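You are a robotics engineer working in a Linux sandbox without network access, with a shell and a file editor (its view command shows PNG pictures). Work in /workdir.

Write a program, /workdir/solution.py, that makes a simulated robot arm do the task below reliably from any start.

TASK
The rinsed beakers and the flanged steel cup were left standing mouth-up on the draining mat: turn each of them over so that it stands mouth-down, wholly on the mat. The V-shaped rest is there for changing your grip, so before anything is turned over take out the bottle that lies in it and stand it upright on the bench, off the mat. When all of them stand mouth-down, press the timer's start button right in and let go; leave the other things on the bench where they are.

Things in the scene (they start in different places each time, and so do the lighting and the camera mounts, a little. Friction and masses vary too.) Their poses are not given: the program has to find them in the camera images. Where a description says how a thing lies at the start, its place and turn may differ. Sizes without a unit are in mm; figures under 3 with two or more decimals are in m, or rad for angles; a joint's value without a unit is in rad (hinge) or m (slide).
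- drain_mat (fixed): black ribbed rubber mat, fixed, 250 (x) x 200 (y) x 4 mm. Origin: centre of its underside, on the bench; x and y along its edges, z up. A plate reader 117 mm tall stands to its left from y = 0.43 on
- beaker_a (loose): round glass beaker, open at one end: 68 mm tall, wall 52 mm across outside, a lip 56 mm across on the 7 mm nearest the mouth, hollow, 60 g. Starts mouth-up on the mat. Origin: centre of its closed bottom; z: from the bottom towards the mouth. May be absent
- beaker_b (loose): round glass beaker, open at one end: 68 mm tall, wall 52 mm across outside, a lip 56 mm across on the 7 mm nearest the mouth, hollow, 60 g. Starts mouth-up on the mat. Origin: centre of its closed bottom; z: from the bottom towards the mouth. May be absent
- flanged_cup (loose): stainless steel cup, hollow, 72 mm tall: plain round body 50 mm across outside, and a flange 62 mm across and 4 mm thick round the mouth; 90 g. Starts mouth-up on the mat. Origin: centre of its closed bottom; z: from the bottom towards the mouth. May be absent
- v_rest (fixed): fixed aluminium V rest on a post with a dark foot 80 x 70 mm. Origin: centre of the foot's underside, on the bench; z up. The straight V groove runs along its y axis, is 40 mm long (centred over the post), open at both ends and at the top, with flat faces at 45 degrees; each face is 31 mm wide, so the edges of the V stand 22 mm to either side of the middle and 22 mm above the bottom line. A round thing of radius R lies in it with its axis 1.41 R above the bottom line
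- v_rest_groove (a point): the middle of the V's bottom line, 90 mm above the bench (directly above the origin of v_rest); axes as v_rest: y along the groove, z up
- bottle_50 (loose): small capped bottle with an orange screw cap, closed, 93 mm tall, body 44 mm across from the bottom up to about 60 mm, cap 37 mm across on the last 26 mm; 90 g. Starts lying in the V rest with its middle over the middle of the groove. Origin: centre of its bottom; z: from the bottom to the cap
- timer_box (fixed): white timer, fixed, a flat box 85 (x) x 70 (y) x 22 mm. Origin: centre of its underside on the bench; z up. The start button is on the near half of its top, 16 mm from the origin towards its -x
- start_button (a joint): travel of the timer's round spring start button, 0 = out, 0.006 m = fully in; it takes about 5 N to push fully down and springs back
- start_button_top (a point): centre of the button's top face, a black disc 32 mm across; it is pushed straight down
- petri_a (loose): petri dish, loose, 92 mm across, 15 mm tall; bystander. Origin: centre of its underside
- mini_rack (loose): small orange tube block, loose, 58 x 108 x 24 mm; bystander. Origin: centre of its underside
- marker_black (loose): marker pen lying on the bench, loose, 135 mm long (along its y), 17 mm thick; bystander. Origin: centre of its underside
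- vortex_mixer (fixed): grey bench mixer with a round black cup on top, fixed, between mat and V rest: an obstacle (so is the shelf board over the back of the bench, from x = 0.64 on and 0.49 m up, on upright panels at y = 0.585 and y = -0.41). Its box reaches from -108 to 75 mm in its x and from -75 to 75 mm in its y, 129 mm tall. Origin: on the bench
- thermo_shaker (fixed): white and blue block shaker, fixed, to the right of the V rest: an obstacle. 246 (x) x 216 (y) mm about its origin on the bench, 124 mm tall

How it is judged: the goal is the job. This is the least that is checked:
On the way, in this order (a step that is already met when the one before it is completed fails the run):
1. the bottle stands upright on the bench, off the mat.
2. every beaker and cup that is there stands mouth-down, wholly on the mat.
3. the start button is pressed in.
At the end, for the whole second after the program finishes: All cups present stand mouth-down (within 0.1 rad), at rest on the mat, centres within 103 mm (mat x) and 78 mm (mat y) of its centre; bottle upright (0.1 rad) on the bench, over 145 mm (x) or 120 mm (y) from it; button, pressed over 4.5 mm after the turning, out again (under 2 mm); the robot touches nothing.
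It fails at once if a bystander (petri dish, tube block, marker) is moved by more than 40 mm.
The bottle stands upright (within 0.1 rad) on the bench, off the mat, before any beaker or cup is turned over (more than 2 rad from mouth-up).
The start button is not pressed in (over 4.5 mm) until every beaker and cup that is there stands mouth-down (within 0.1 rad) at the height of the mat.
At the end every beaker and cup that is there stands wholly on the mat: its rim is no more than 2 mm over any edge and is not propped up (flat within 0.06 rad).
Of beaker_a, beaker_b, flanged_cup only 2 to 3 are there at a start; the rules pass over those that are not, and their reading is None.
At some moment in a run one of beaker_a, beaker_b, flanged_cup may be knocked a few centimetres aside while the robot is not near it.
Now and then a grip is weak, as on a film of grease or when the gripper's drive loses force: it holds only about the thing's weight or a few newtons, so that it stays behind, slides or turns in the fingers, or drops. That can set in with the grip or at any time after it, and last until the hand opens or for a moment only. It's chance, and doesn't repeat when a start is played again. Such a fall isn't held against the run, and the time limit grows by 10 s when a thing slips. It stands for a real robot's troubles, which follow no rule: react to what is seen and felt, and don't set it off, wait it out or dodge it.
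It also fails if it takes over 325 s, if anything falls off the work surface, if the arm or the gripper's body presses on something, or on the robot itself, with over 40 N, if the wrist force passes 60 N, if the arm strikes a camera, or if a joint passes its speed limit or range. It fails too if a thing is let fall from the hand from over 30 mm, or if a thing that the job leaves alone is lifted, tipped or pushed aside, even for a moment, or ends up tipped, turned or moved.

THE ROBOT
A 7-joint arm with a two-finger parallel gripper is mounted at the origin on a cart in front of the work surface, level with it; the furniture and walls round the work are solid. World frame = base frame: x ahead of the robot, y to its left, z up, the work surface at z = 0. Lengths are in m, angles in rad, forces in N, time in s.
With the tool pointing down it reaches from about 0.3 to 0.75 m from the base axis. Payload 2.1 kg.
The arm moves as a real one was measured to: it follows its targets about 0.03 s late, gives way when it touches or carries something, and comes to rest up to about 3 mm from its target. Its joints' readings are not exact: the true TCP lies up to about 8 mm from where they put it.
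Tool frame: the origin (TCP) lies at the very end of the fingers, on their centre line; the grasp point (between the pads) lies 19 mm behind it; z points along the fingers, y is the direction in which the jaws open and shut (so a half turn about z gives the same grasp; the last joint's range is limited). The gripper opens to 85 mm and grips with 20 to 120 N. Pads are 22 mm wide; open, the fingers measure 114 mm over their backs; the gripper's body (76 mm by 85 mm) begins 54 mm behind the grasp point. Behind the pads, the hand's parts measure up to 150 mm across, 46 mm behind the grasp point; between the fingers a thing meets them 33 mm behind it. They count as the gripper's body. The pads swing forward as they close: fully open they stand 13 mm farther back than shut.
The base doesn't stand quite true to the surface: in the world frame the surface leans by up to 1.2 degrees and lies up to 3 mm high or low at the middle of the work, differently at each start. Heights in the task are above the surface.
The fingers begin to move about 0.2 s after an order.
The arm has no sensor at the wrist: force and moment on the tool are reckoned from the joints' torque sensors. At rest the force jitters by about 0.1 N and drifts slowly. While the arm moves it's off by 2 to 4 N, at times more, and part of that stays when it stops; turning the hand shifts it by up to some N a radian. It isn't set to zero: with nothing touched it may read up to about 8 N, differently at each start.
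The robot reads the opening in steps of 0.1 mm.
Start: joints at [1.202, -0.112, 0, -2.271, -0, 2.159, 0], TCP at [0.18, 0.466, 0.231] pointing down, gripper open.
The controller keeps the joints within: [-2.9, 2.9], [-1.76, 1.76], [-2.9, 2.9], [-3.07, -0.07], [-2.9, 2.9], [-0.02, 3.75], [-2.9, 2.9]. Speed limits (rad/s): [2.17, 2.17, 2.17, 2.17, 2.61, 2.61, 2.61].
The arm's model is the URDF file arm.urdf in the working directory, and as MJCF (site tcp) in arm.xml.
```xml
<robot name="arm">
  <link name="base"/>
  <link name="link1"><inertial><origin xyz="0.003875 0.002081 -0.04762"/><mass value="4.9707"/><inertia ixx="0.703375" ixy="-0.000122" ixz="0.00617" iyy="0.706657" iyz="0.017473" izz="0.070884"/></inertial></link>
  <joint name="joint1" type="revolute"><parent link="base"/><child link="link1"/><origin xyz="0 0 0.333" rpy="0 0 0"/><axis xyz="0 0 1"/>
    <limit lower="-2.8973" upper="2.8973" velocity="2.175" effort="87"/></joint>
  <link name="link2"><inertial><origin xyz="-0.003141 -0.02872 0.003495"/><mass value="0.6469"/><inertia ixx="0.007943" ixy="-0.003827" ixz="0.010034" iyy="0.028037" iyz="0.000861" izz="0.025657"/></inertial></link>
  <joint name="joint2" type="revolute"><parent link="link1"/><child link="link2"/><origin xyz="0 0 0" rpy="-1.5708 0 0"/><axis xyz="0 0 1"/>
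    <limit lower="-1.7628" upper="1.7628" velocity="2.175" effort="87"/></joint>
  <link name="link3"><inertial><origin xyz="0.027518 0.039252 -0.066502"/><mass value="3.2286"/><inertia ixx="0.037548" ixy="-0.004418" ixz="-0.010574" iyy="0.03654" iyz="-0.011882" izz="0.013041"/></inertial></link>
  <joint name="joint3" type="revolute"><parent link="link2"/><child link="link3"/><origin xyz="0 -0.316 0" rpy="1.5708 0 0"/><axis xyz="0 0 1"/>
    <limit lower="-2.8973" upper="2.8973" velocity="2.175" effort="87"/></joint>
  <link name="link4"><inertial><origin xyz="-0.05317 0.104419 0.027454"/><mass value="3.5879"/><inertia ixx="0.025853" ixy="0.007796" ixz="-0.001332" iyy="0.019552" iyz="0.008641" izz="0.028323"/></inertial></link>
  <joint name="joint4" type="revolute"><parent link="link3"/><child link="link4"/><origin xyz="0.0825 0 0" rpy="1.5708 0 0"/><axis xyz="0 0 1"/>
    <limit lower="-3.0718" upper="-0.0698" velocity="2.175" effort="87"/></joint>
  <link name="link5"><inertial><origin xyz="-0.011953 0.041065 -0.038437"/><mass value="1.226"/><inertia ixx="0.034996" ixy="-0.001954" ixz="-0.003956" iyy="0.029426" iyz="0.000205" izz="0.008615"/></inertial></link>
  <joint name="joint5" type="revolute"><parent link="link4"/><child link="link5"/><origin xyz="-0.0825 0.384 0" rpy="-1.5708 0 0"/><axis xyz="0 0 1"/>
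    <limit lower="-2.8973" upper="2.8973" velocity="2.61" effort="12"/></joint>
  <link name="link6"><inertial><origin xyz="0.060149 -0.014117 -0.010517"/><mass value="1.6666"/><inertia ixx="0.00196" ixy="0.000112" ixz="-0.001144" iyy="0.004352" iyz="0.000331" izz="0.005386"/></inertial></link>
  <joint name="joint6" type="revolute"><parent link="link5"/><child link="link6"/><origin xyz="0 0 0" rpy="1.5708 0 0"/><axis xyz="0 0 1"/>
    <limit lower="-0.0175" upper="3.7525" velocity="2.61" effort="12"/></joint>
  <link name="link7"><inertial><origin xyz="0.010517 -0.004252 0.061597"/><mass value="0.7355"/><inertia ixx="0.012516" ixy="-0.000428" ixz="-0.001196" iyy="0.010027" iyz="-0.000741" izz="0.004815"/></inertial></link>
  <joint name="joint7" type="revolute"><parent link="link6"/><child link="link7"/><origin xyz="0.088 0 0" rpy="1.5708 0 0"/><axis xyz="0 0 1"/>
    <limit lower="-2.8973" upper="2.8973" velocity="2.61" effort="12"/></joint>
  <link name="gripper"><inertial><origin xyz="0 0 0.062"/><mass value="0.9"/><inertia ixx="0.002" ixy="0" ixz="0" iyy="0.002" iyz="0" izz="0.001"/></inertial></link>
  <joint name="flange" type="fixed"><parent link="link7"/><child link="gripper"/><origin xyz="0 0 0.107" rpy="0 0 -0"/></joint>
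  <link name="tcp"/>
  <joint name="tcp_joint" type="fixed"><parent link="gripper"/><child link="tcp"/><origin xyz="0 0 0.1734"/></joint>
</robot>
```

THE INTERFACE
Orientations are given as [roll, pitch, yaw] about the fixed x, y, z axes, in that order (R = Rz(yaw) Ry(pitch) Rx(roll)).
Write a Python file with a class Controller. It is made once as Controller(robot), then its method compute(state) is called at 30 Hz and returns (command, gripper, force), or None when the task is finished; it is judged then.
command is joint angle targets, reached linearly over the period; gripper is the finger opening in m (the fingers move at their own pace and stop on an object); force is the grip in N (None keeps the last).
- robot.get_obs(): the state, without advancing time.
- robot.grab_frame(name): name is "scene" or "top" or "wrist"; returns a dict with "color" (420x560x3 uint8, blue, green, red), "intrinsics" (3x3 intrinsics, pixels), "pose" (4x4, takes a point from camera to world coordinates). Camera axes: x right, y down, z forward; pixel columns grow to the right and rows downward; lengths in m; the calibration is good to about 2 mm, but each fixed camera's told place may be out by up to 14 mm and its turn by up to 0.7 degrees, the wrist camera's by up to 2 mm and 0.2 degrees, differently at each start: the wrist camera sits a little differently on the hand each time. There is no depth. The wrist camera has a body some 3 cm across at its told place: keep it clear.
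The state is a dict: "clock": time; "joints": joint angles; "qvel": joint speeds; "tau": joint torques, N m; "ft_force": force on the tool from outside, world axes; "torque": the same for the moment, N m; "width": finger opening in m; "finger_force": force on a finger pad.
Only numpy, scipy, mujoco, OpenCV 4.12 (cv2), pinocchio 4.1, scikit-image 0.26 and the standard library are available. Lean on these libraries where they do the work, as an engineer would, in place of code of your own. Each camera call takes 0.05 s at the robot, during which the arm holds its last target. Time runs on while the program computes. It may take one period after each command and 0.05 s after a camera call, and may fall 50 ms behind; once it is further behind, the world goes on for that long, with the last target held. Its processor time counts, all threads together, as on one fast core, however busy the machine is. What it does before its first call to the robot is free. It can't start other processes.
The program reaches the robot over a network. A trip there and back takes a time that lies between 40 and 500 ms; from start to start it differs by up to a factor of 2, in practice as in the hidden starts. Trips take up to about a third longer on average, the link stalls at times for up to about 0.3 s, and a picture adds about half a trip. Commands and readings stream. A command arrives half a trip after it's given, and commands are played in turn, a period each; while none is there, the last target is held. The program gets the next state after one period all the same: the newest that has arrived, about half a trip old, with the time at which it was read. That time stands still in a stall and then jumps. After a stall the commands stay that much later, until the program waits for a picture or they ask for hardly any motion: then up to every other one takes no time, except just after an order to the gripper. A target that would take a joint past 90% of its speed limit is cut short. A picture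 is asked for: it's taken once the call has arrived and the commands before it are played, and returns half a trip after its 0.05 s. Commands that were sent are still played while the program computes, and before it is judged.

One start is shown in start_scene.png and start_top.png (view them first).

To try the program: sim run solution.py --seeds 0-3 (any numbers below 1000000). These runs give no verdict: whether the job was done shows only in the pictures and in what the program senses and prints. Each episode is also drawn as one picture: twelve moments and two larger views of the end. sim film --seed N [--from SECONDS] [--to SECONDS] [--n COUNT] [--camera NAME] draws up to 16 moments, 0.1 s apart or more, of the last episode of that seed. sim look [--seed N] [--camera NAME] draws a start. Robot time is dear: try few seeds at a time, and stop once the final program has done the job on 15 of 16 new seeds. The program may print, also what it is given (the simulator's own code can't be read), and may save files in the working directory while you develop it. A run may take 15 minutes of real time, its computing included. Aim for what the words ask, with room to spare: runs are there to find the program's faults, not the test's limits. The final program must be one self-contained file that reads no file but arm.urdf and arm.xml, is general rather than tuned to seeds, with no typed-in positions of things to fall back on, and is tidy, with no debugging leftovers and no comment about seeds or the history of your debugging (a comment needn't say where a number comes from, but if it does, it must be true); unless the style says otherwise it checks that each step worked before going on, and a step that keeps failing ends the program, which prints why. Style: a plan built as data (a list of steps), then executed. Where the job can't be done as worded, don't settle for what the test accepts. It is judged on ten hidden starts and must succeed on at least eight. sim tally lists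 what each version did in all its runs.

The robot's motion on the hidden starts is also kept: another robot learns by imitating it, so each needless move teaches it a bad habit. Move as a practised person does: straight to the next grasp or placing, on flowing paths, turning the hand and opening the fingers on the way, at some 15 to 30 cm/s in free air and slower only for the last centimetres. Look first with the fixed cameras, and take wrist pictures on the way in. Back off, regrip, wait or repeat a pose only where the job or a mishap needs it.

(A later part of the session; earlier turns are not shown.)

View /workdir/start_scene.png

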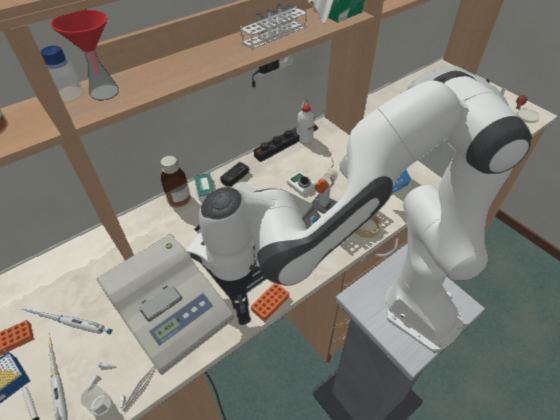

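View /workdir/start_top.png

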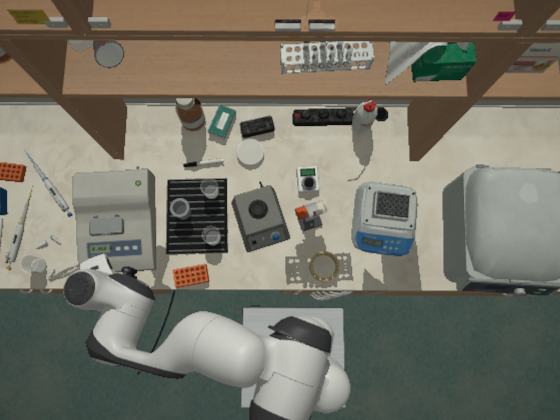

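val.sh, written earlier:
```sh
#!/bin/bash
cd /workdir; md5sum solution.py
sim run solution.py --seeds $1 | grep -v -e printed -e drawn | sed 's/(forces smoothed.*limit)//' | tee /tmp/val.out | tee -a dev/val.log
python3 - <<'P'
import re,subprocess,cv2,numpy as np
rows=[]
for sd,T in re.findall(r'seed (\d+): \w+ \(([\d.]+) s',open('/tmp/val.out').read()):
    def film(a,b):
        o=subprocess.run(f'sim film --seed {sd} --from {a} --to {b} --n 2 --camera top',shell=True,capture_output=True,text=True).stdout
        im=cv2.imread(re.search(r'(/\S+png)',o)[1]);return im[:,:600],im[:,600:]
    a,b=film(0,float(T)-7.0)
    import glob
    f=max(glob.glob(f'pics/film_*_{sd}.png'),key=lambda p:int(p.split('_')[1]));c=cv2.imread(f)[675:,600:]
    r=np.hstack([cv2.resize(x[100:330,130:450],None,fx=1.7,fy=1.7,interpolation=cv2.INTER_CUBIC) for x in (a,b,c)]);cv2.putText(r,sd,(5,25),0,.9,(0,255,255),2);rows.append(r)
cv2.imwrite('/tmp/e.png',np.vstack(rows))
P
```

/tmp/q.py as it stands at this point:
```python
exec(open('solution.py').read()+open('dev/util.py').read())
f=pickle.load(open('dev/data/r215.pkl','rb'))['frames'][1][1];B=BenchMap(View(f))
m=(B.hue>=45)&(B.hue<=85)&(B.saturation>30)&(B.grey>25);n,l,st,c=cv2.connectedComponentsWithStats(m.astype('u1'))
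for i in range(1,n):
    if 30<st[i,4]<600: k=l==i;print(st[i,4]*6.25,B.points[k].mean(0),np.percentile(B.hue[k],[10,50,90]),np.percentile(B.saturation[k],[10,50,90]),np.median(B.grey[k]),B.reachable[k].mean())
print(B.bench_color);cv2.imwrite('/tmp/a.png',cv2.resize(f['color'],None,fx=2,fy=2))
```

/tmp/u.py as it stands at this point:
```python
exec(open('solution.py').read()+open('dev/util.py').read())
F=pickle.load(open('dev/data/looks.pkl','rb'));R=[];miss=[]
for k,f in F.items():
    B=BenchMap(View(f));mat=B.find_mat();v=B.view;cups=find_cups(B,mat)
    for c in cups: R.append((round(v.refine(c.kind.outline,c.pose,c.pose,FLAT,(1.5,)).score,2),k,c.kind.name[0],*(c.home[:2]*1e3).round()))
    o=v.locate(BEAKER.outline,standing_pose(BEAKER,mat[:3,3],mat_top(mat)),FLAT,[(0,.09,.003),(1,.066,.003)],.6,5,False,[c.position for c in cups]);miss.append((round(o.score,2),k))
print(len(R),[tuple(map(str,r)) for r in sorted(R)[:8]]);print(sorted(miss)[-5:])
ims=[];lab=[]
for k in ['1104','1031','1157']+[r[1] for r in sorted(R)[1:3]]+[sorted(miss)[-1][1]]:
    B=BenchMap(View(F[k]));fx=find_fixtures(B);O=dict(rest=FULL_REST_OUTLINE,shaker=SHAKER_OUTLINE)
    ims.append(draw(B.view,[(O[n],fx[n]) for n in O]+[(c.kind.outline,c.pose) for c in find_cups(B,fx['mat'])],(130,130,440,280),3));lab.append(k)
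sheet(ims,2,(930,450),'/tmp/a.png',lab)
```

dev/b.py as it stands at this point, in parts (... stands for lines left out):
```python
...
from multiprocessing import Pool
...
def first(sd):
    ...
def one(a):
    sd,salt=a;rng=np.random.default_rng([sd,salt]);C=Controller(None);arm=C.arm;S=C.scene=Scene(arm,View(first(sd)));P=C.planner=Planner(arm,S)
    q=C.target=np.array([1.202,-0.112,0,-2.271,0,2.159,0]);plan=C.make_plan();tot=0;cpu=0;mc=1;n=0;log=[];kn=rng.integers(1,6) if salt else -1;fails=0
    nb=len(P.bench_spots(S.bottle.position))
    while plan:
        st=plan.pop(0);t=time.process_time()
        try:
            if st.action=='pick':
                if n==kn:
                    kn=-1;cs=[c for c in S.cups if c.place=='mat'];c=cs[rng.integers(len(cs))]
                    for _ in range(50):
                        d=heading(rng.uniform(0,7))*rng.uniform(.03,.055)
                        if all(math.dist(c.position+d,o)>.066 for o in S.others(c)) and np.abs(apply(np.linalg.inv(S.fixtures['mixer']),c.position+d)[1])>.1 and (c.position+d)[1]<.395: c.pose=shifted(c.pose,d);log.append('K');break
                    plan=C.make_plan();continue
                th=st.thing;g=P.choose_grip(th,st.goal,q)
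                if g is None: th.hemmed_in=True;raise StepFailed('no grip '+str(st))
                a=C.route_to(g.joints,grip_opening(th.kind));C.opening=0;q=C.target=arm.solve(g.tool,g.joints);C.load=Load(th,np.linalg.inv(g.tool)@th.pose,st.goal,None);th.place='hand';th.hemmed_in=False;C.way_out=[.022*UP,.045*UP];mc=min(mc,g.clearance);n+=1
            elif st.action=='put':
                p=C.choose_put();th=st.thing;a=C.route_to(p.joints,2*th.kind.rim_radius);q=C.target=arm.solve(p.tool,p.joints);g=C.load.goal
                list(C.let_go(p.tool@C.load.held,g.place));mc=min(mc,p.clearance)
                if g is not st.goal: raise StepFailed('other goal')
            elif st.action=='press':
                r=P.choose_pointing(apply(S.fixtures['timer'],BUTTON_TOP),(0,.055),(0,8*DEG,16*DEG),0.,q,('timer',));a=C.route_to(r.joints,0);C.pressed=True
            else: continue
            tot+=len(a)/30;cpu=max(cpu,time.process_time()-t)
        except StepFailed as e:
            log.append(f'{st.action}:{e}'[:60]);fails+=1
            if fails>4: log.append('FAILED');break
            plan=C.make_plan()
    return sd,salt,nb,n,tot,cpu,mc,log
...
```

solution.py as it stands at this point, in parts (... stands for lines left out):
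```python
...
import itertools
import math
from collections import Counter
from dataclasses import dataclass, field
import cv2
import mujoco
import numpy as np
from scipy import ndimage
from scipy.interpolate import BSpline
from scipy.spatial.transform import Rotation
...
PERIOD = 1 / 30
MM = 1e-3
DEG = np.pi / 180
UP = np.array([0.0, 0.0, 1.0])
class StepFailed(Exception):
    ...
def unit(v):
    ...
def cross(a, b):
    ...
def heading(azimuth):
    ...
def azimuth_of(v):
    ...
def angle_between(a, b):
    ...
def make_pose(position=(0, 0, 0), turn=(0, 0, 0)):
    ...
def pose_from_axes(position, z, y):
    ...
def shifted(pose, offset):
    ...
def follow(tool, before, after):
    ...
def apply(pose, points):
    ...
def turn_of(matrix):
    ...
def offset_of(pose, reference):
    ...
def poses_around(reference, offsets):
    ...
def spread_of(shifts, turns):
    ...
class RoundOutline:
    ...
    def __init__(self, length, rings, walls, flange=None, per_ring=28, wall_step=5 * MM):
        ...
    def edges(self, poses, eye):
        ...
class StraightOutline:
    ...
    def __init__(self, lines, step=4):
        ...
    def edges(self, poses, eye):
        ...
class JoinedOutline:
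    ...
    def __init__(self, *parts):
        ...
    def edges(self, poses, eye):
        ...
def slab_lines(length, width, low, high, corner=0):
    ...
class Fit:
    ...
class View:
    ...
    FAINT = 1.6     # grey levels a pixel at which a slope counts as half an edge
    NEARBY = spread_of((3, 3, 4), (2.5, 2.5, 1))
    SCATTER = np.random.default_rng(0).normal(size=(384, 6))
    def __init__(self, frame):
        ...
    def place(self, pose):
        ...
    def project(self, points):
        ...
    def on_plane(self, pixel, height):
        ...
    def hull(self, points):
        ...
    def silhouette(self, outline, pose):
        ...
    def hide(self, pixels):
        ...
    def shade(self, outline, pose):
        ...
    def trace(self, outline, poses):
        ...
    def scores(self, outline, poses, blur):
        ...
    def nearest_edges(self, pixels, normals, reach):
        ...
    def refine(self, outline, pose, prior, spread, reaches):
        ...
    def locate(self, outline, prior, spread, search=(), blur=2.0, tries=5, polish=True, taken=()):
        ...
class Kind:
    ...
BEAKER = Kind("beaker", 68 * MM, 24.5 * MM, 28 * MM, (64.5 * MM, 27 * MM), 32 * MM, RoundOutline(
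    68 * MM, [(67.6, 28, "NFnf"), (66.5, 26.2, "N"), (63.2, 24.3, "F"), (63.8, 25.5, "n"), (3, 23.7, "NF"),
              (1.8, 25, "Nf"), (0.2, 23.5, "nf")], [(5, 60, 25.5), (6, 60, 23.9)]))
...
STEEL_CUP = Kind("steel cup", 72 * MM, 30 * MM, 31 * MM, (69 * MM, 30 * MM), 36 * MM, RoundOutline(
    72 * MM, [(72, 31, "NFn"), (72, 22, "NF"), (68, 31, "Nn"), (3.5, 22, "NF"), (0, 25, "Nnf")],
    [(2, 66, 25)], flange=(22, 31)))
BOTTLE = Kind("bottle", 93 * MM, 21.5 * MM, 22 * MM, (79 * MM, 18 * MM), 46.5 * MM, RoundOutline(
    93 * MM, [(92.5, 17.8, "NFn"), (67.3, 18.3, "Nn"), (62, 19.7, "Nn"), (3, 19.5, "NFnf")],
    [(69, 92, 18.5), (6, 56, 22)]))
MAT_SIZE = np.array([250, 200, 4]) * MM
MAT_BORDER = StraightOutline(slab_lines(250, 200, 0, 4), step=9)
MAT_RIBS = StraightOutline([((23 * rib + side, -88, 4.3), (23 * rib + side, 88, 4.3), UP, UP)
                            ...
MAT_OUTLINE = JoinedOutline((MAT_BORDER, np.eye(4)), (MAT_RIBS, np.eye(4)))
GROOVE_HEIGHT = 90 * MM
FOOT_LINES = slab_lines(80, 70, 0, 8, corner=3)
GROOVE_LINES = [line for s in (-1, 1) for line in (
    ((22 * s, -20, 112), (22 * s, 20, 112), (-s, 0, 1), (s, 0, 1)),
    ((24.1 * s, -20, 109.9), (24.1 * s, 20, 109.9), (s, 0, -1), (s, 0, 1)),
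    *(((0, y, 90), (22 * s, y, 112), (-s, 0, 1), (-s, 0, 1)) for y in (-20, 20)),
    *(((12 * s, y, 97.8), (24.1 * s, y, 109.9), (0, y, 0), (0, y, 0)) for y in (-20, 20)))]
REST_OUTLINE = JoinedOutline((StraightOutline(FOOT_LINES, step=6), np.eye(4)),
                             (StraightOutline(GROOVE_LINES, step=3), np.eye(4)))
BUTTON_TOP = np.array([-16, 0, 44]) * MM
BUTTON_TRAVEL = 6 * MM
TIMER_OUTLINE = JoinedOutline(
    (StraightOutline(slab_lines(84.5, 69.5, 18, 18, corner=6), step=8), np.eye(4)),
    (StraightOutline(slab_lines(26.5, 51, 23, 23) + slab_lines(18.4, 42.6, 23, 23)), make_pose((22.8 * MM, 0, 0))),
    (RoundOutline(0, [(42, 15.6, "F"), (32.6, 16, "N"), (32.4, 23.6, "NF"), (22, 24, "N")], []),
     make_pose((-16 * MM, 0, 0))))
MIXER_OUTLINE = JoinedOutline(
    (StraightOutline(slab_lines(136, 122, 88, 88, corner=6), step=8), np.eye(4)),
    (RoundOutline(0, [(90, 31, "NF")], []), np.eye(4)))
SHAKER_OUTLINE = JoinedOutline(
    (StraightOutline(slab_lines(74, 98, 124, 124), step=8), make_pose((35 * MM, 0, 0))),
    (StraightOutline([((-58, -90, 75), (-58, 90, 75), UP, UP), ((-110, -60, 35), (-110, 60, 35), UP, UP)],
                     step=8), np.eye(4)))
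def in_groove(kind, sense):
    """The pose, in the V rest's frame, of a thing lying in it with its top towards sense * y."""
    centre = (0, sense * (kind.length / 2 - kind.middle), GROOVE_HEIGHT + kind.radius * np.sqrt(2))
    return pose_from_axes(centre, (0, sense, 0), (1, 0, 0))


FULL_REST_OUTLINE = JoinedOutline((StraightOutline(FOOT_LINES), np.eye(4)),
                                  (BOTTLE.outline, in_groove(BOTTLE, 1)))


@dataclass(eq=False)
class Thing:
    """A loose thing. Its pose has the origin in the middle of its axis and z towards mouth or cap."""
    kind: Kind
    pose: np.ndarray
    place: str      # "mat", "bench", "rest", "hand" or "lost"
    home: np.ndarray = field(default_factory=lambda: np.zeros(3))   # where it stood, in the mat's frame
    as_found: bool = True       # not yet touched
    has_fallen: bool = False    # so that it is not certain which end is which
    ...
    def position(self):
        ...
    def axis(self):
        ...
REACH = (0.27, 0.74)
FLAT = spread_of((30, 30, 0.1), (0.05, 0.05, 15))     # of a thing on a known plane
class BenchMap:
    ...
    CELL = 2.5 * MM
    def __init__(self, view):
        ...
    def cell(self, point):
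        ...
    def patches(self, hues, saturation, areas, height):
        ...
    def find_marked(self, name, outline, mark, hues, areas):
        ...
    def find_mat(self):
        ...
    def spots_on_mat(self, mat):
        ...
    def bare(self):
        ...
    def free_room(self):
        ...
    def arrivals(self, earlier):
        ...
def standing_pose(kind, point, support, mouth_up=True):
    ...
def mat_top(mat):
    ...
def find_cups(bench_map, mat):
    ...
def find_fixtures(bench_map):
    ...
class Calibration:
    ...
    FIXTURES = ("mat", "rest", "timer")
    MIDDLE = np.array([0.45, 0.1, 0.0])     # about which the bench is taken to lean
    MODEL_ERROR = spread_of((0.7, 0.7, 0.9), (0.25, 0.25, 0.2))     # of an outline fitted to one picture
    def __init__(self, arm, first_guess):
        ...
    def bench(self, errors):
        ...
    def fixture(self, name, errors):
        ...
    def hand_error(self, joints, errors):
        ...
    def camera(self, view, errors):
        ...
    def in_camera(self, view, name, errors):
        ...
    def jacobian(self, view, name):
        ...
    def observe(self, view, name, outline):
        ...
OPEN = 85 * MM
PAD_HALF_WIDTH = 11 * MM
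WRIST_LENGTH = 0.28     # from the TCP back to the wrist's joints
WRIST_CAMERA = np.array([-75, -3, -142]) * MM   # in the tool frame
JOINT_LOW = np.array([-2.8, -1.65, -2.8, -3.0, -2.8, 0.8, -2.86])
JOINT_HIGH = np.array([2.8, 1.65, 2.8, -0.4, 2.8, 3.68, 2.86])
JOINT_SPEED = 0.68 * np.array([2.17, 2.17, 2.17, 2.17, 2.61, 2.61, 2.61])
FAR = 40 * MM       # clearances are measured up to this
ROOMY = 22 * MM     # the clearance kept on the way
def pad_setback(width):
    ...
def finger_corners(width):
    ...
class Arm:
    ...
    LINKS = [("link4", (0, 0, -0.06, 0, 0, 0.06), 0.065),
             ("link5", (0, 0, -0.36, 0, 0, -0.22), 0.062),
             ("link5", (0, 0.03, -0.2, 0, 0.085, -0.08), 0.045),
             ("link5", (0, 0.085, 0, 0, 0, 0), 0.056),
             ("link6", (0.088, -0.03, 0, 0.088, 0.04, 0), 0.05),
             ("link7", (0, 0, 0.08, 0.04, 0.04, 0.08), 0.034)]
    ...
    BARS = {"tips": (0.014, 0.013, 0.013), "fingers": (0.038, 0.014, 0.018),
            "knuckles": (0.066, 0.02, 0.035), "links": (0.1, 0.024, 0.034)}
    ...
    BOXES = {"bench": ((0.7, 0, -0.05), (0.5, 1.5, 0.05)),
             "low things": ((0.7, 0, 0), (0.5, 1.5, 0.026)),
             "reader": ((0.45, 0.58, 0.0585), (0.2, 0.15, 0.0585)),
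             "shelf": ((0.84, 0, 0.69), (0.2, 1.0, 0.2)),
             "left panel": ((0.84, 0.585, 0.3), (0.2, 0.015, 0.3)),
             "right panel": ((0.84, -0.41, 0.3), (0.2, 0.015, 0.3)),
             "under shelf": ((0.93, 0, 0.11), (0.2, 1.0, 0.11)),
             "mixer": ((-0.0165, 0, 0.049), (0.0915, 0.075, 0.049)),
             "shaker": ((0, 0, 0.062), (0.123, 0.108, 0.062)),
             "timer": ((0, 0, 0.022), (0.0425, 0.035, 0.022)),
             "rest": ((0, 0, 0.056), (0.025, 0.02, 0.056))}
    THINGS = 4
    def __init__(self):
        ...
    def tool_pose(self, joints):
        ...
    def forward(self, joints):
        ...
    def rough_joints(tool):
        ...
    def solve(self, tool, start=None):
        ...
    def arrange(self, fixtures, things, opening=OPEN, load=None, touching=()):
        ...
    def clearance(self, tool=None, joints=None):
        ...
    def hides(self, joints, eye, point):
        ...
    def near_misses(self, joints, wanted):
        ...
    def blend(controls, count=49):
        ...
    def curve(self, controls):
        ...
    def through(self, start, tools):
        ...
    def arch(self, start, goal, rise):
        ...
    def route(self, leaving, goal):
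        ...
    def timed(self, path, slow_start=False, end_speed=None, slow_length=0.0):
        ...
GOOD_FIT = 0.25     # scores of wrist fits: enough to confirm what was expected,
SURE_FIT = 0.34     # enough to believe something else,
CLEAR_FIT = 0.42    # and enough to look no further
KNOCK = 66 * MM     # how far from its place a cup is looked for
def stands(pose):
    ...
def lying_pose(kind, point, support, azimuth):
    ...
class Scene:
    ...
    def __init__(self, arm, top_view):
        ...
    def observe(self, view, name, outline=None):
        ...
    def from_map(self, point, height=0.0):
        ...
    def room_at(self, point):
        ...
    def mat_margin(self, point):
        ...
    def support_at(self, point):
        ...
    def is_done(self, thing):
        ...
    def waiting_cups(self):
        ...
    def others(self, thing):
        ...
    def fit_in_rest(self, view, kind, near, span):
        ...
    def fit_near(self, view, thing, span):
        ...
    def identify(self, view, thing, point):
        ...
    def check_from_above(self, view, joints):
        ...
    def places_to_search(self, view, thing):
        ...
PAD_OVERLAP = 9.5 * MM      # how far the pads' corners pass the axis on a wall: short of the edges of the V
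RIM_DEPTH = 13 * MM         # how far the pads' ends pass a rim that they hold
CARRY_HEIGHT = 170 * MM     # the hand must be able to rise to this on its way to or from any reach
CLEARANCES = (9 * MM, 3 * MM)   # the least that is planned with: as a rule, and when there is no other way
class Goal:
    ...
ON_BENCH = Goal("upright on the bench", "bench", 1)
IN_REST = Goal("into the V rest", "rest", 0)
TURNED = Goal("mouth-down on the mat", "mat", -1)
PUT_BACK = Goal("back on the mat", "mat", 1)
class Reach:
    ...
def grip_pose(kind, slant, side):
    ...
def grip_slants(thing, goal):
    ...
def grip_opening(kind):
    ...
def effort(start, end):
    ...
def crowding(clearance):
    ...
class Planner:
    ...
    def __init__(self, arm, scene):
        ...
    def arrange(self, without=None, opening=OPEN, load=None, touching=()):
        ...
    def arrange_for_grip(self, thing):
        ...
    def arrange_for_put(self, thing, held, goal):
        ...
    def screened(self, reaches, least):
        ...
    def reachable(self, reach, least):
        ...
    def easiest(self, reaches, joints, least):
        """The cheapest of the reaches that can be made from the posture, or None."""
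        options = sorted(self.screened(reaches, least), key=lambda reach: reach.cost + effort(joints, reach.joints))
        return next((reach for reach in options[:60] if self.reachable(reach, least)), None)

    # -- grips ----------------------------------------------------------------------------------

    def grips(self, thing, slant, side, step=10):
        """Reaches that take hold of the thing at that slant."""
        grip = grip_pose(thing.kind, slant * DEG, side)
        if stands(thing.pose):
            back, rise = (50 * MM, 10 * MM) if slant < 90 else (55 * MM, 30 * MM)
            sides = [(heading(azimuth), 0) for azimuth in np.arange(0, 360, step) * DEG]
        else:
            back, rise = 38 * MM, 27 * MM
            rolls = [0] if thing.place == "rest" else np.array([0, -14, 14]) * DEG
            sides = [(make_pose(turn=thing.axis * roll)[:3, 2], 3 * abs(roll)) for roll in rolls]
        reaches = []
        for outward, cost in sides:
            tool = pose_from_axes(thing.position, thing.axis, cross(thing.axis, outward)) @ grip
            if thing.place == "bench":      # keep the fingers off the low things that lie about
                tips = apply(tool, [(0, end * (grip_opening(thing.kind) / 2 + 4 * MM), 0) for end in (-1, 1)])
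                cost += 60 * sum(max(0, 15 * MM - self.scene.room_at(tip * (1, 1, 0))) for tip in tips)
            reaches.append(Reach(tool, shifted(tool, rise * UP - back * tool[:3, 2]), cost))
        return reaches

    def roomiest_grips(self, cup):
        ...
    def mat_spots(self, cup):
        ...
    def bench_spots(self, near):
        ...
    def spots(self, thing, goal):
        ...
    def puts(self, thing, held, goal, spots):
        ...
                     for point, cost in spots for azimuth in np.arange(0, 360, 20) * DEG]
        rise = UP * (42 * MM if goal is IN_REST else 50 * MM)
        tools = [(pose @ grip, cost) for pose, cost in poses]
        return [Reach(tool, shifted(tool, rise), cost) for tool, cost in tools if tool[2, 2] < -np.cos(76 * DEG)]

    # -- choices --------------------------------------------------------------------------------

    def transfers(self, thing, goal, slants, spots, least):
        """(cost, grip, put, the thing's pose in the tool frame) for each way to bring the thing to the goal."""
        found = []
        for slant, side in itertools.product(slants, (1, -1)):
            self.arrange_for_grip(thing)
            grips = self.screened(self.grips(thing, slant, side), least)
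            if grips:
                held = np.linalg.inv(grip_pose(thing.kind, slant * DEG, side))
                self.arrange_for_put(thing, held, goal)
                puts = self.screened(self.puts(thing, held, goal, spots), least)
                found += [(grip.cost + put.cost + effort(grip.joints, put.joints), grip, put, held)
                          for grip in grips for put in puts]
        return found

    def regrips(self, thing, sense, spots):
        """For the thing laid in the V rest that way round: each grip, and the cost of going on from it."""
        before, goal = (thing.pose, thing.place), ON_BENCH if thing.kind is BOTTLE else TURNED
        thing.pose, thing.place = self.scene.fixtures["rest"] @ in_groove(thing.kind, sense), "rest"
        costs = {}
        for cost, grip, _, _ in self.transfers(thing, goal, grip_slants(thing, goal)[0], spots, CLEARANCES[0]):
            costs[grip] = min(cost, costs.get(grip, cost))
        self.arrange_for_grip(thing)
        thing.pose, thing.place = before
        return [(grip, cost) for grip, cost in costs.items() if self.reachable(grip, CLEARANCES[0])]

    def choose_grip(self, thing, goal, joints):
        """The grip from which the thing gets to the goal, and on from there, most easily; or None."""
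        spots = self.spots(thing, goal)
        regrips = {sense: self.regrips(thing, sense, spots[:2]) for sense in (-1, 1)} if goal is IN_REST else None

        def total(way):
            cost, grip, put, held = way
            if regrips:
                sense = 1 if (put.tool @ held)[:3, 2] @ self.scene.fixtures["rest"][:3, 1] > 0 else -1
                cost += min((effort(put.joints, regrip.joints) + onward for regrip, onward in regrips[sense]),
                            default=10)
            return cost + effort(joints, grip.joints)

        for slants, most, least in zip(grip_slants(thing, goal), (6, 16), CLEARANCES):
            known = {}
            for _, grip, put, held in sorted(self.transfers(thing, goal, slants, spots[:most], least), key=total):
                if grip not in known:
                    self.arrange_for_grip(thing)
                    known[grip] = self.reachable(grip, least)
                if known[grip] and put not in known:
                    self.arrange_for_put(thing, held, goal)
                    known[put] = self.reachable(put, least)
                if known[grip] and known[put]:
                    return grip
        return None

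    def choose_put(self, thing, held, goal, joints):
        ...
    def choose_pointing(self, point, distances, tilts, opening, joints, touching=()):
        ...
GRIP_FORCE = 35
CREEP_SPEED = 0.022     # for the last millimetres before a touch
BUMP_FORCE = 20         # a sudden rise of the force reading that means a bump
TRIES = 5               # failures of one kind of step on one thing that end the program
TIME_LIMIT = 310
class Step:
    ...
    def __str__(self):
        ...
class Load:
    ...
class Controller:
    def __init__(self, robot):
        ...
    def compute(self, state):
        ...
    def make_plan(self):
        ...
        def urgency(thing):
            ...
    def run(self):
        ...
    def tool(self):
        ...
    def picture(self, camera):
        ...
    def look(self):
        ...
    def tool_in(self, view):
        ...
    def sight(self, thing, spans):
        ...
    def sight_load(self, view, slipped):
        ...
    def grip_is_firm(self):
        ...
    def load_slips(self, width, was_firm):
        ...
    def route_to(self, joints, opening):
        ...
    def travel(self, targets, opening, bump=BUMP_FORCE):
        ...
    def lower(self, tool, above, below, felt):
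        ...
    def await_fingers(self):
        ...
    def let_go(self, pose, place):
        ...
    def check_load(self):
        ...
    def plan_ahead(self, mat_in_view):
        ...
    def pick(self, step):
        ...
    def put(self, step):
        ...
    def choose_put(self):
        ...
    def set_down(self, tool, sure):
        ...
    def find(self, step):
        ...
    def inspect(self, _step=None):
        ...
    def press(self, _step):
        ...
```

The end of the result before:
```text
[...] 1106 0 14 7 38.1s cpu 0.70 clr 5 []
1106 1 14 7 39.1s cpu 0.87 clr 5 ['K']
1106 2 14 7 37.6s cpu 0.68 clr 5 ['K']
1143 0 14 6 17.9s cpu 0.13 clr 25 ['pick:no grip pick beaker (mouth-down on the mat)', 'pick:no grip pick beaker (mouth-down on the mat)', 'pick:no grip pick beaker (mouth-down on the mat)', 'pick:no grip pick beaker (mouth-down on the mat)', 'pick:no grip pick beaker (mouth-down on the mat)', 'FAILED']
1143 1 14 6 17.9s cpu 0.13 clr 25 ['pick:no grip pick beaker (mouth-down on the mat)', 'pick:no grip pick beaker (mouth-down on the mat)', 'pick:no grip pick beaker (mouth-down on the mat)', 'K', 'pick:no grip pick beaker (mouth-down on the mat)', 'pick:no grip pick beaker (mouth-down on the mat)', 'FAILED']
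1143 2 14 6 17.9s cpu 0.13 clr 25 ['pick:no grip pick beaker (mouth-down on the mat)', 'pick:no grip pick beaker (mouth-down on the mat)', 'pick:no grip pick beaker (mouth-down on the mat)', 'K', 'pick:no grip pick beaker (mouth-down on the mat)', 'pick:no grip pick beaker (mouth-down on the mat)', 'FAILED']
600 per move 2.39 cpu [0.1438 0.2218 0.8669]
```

```bash
cd /workdir && python3 - <<'P'
exec(open('solution.py').read()+open('dev/util.py').read())
F=pickle.load(open('dev/data/looks.pkl','rb'))
for k in ('1143','1106'):
  A=Arm();S=Scene(A,View(F[k]));P=Planner(A,S);R=S.fixtures['rest'];print(k,R[:2,3],azimuth_of(R[:3,0])/DEG)
  S.bottle.place='lost';c=[c for c in S.cups if c.kind is BEAKER][0];c.place='rest'
  def who():
    ct=A.data.contact;o=[(ct.dist[i],A.model.geom(ct.geom[i,0]).name or ct.geom[i,0],A.model.geom(ct.geom[i,1]).name or ct.geom[i,1]) for i in range(len(ct.dist)) if not A.excused[tuple(ct.geom[i])]];return min(o,default=None,key=lambda x:x[0])
  for sense in (1,-1):
    c.pose=R@in_groove(c.kind,sense);P.arrange_for_grip(c)
    for sl in (36,44,143,127,119):
      for side in (1,-1):
        g=P.grips(c,sl,side)[0];P.screened([g],-1);ok=P.reachable(g,.003);q=A.solve(g.hover)
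        if q is not None: A.clearance(joints=q)
        if sl!=44: print(sense,sl,side,ok,None if q is None else (q.round(1),who()))
P
```

```text
1143 [ 0.5222 -0.0872] 28.289104487194994
1 36 1 False (array([ 0.3, -0. , -0.1, -2.5, -1.3,  2.2,  2.4]), (np.float64(0.03691683180145574), np.int32(13), np.int32(23)))
1 36 -1 True (array([ 0.3, -0. , -0.1, -2.5, -1.3,  2.2, -0.8]), None)
1 143 1 False (array([-0.5,  0.7, -0. , -1.3,  0.5,  1.3,  0.6]), (np.float64(-0.0016929054980158245), np.int32(5), 'shelf'))
1 143 -1 False (array([-0.5,  0.7, -0. , -1.3,  0.5,  1.3, -2.6]), (np.float64(-0.0016927640889153328), np.int32(5), 'shelf'))
1 127 1 False (array([-0.4,  0.5,  0. , -1.6,  0.4,  1.6,  0.6]), (np.float64(-0.0024366426210604628), np.int32(5), 'shelf'))
1 127 -1 False (array([-0.4,  0.5,  0. , -1.6,  0.4,  1.6, -2.6]), (np.float64(-0.002437874716868599), np.int32(5), 'shelf'))
1 119 1 False (array([-0.4,  0.4,  0. , -1.8,  0.3,  1.7,  0.6]), (np.float64(-0.0026793148065796246), np.int32(6), 'shelf'))
1 119 -1 False (array([-0.4,  0.4,  0. , -1.8,  0.3,  1.7, -2.5]), (np.float64(-0.0026793148065795414), np.int32(6), 'shelf'))
-1 36 1 False (array([-0.5,  0.8, -0. , -1.2,  0.5,  1.2, -2.6]), (np.float64(-0.014083427901832292), np.int32(6), 'right panel'))
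-1 36 -1 False (array([-0.5,  0.8, -0. , -1.2,  0.5,  1.2,  0.6]), (np.float64(-0.014083345550668043), np.int32(6), 'right panel'))
-1 143 1 True (array([ 0.3, -0. , -0.1, -2.5, -1.4,  2.2, -0.8]), None)
-1 143 -1 False (array([ 0.3, -0. , -0.1, -2.5, -1.4,  2.2,  2.3]), None)
-1 127 1 True (array([ 0.1, -0.1, -0.1, -2.5, -1. ,  2.4, -1.2]), None)
-1 127 -1 True (array([ 0.1, -0.1, -0.1, -2.5, -1. ,  2.4,  1.9]), None)
-1 119 1 True (array([ 0. , -0.1, -0.1, -2.5, -0.8,  2.5, -1.4]), None)
-1 119 -1 True (array([ 0. , -0.1, -0.1, -2.5, -0.8,  2.5,  1.7]), None)
1106 [ 0.5307 -0.1167] 20.55986283024063
1 36 1 False (array([ 0.3,  0.1, -0. , -2.4, -1.3,  2.1,  2.4]), (np.float64(0.03687699774673034), np.int32(13), np.int32(23)))
1 36 -1 True (array([ 0.3,  0.1, -0. , -2.4, -1.3,  2.1, -0.8]), None)
1 143 1 False (array([-0.5,  0.7, -0. , -1.3,  0.5,  1.3,  0.6]), (np.float64(-0.03701168743298282), np.int32(6), 'right panel'))
1 143 -1 False (array([-0.5,  0.7, -0. , -1.3,  0.5,  1.3, -2.5]), (np.float64(-0.03701168743298258), np.int32(6), 'right panel'))
1 127 1 True (array([-0.5,  0.5,  0. , -1.6,  0.4,  1.6,  0.6]), (np.float64(0.006337703013040798), np.int32(5), 'shelf'))
1 127 -1 True (array([-0.5,  0.5,  0. , -1.6,  0.4,  1.6, -2.5]), (np.float64(0.006337703013040784), np.int32(5), 'shelf'))
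1 119 1 True (array([-0.4,  0.4,  0. , -1.8,  0.4,  1.8,  0.7]), (np.float64(0.008125291418445646), np.int32(6), 'shelf'))
1 119 -1 True (array([-0.4,  0.4,  0. , -1.8,  0.4,  1.8, -2.5]), (np.float64(0.008125291418444883), np.int32(6), 'shelf'))
-1 36 1 False (array([-0.6,  0.8, -0. , -1.2,  0.5,  1.3, -2.5]), (np.float64(-0.048779126171656736), np.int32(6), 'right panel'))
-1 36 -1 False (array([-0.6,  0.8, -0. , -1.2,  0.5,  1.3,  0.6]), (np.float64(-0.04877912617165707), np.int32(6), 'right panel'))
-1 143 1 True (array([ 0.2,  0.1, -0.1, -2.4, -1.3,  2.2, -0.8]), None)
-1 143 -1 True (array([ 0.2,  0.1, -0.1, -2.4, -1.3,  2.2,  2.3]), None)
-1 127 1 True (array([ 0.1, -0. , -0.1, -2.4, -1. ,  2.4, -1.2]), None)
-1 127 -1 True (array([ 0.1, -0. , -0.1, -2.4, -1. ,  2.4,  2. ]), None)
-1 119 1 True (array([ 0. , -0. , -0. , -2.4, -0.8,  2.4, -1.4]), None)
-1 119 -1 True (array([ 0. , -0. , -0. , -2.4, -0.8,  2.4,  1.7]), None)
```

```bash
cd /workdir && python3 - <<'P'
def sub(p,a,b):
    s=open(p).read();assert a in s,(p,a);open(p,'w').write(s.replace(a,b))
p='dev/p5_plan.py'
sub(p,'''    def grips(self, thing, slant, side, step=10):
        """Reaches that take hold of the thing at that slant."""''','''    def grips(self, thing, slant, side, step=10, tight=False):
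        """Reaches that take hold of the thing at that slant; in a tight spot, more of them."""''')
sub(p,'''            sides = [(heading(azimuth), 0) for azimuth in np.arange(0, 360, step) * DEG]
''','''            sides = [(heading(azimuth), 0.0) for azimuth in np.arange(0, 360, step) * DEG]
''')
sub(p,'''            rolls = [0] if thing.place == "rest" else np.array([0, -14, 14]) * DEG
            sides = [(make_pose(turn=thing.axis * roll)[:3, 2], 3 * abs(roll)) for roll in rolls]
        reaches = []
        for outward, cost in sides:
            tool = pose_from_axes(thing.position, thing.axis, cross(thing.axis, outward)) @ grip
''','''            rolls = (0, -14, 14) if thing.place != "rest" else (0, -7, 7) if tight else (0,)
            sides = [(make_pose(turn=thing.axis * roll * DEG)[:3, 2], abs(roll) * DEG) for roll in rolls]
        reaches = []
        for outward, roll in sides:
            tool, cost = pose_from_axes(thing.position, thing.axis, cross(thing.axis, outward)) @ grip, 3 * roll
            if thing.place == "rest":       # the lower pad must still end above the edge of the V
                tool = shifted(tool, outward * thing.kind.radius * np.sin(roll))
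''')
sub(p,'''    def transfers(self, thing, goal, slants, spots, least):''','''    def transfers(self, thing, goal, spots, tight, least):''')
sub(p,'''itertools.product(slants, (1, -1)):
            self.arrange_for_grip(thing)
            grips = self.screened(self.grips(thing, slant, side), least)''','''itertools.product(grip_slants(thing, goal)[tight], (1, -1)):
            self.arrange_for_grip(thing)
            grips = self.screened(self.grips(thing, slant, side, tight=tight), least)''')
sub(p,"self.transfers(thing, goal, grip_slants(thing, goal)[0], spots, CLEARANCES[0])","self.transfers(thing, goal, spots, False, CLEARANCES[0])")
sub(p,'''        for slants, most, least in zip(grip_slants(thing, goal), (6, 16), CLEARANCES):
''','''        for tight, most, least in ((False, 6, CLEARANCES[0]), (True, 10, CLEARANCES[0]), (True, 16, CLEARANCES[1])):
''')
sub(p,"self.transfers(thing, goal, slants, spots[:most], least)","self.transfers(thing, goal, spots[:most], tight, least)")
P
cat dev/p[1-6]_*.py > solution.py; awk 'length>120{print FNR": "length}' solution.py; sed -i "s/;mc=min(mc,g.clearance);n+=1/;mc=min(mc,g.clearance);n+=1;log+=['roll']*int(th.place=='hand' and g.tool[2,3]>.1 and abs(g.tool[2,1])>.08)/" dev/b.py; OMP_NUM_THREADS=1 OPENBLAS_NUM_THREADS=1 python3 dev/b.py 200 2
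```

```text
1005 0 14 7 36.1s cpu 0.44 clr 13 ['roll', 'roll', 'roll']
1005 1 14 7 35.9s cpu 0.41 clr 13 ['roll', 'roll', 'K', 'roll']
1106 0 14 7 38.3s cpu 1.13 clr 14 ['roll', 'roll', 'roll']
1106 1 14 7 39.5s cpu 1.64 clr 14 ['K', 'roll', 'roll', 'roll']
1143 0 14 5 27.5s cpu 0.37 clr 13 ['roll', 'roll']
1143 1 14 5 27.5s cpu 0.56 clr 13 ['roll', 'roll']
400 per move 2.40 cpu [0.1384 0.2039 1.6381]
```

```bash
cd /workdir && sed -i 's/for sd,T in re.findall(\(.*\)):$/for sd,T in [x for x in re.findall(\1) if float(x[1])>8]:/' dev/val.sh && dev/val.sh 215,1143; f=$(sim film --seed 1143 --from 18.5 --to 25 --n 8 --camera wrist | grep -o '/.*png'); cp $f /tmp/b.png
```

View /tmp/e.png

View /tmp/b.png

```text
762170e42c668de914f32e3be36b0dfc  solution.py
seed 215: ran (66.83 s, 2.98 s of it while the program computed)
  peaks : {'wrist_N': 14.52, 'joint_speed': 0.69}
    put steel cup (mouth-down on the mat): the grip was felt to give
    put beaker (mouth-down on the mat): the grip was felt to give
    A beaker is no longer where it stood.
    Done: the bottle is upright, the cups are mouth-down on the mat and the button was pressed.
seed 1143: ran (50.48 s, 2.07 s of it while the program computed)
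  peaks : {'wrist_N': 10.39, 'joint_speed': 0.62}
    Done: the bottle is upright, the cups are mouth-down on the mat and the button was pressed.
2 run
```

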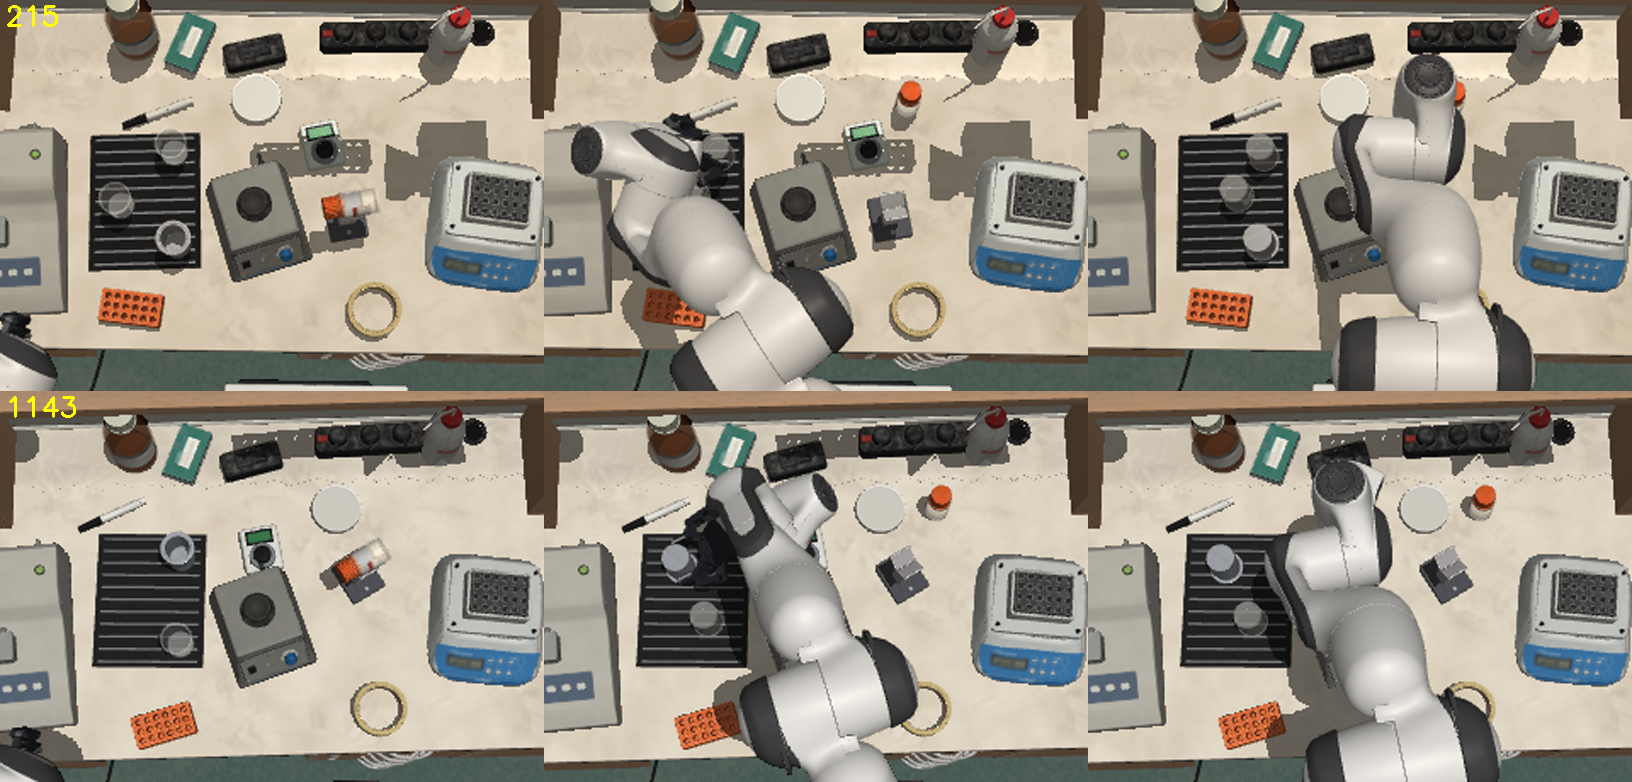

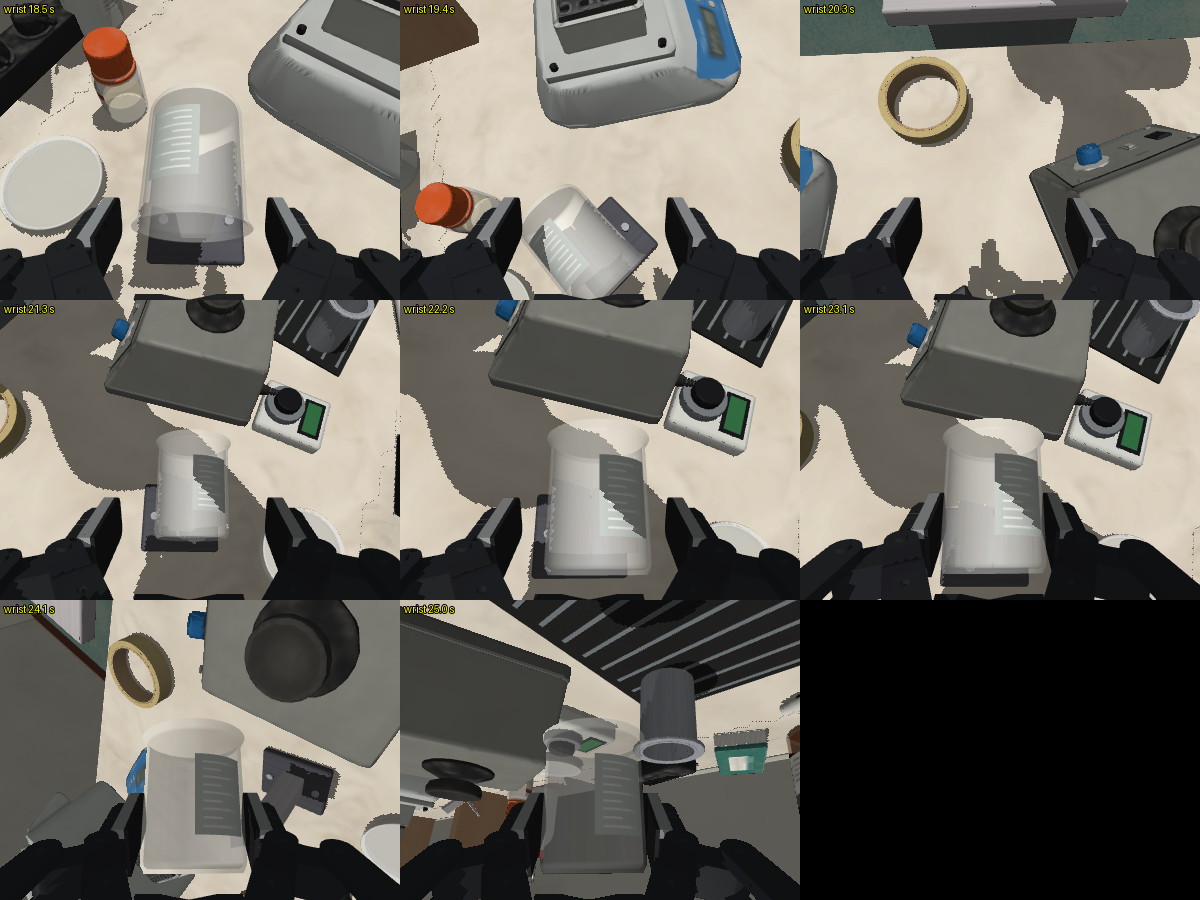

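```bash
cd /workdir && sed -i 's/    has_fallen: bool = False    # so that it is not certain which end is which/    has_fallen: bool = False    # or slid out of the fingers, so that it may lean or be the other way round/' dev/p3_things.py && cat dev/p[1-6]_*.py > solution.py && grep -n -i -E "seed|debug|todo|pickle|open\(|dev/" solution.py; awk 'length>120' solution.py; wc -l solution.py; : > dev/val.log; dev/val.sh 300-303
```

View /tmp/e.png

```text
1879 solution.py
1ad8cfa4dabf93265aba7a8fd8a00fda  solution.py
seed 300: ran (50.47 s, 2.62 s of it while the program computed)
  peaks : {'wrist_N': 10.64, 'joint_speed': 0.63}
    put beaker (into the V rest): the grip was felt to give
    Done: the bottle is upright, the cups are mouth-down on the mat and the button was pressed.
seed 301: ran (67.27 s, 3.0 s of it while the program computed)
  peaks : {'wrist_N': 18.34, 'joint_speed': 0.64}
    put beaker (into the V rest): the grip was felt to give
    Done: the bottle is upright, the cups are mouth-down on the mat and the button was pressed.
seed 302: ran (68.61 s, 2.75 s of it while the program computed)
  peaks : {'wrist_N': 13.14, 'joint_speed': 0.68}
    put beaker (into the V rest): the grip was felt to give
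    put beaker (into the V rest): the grip was felt to give
    Done: the bottle is upright, the cups are mouth-down on the mat and the button was pressed.
seed 303: ran (49.46 s, 2.26 s of it while the program computed)
  peaks : {'wrist_N': 10.66, 'joint_speed': 0.65}
    Done: the bottle is upright, the cups are mouth-down on the mat and the button was pressed.
4 run
```

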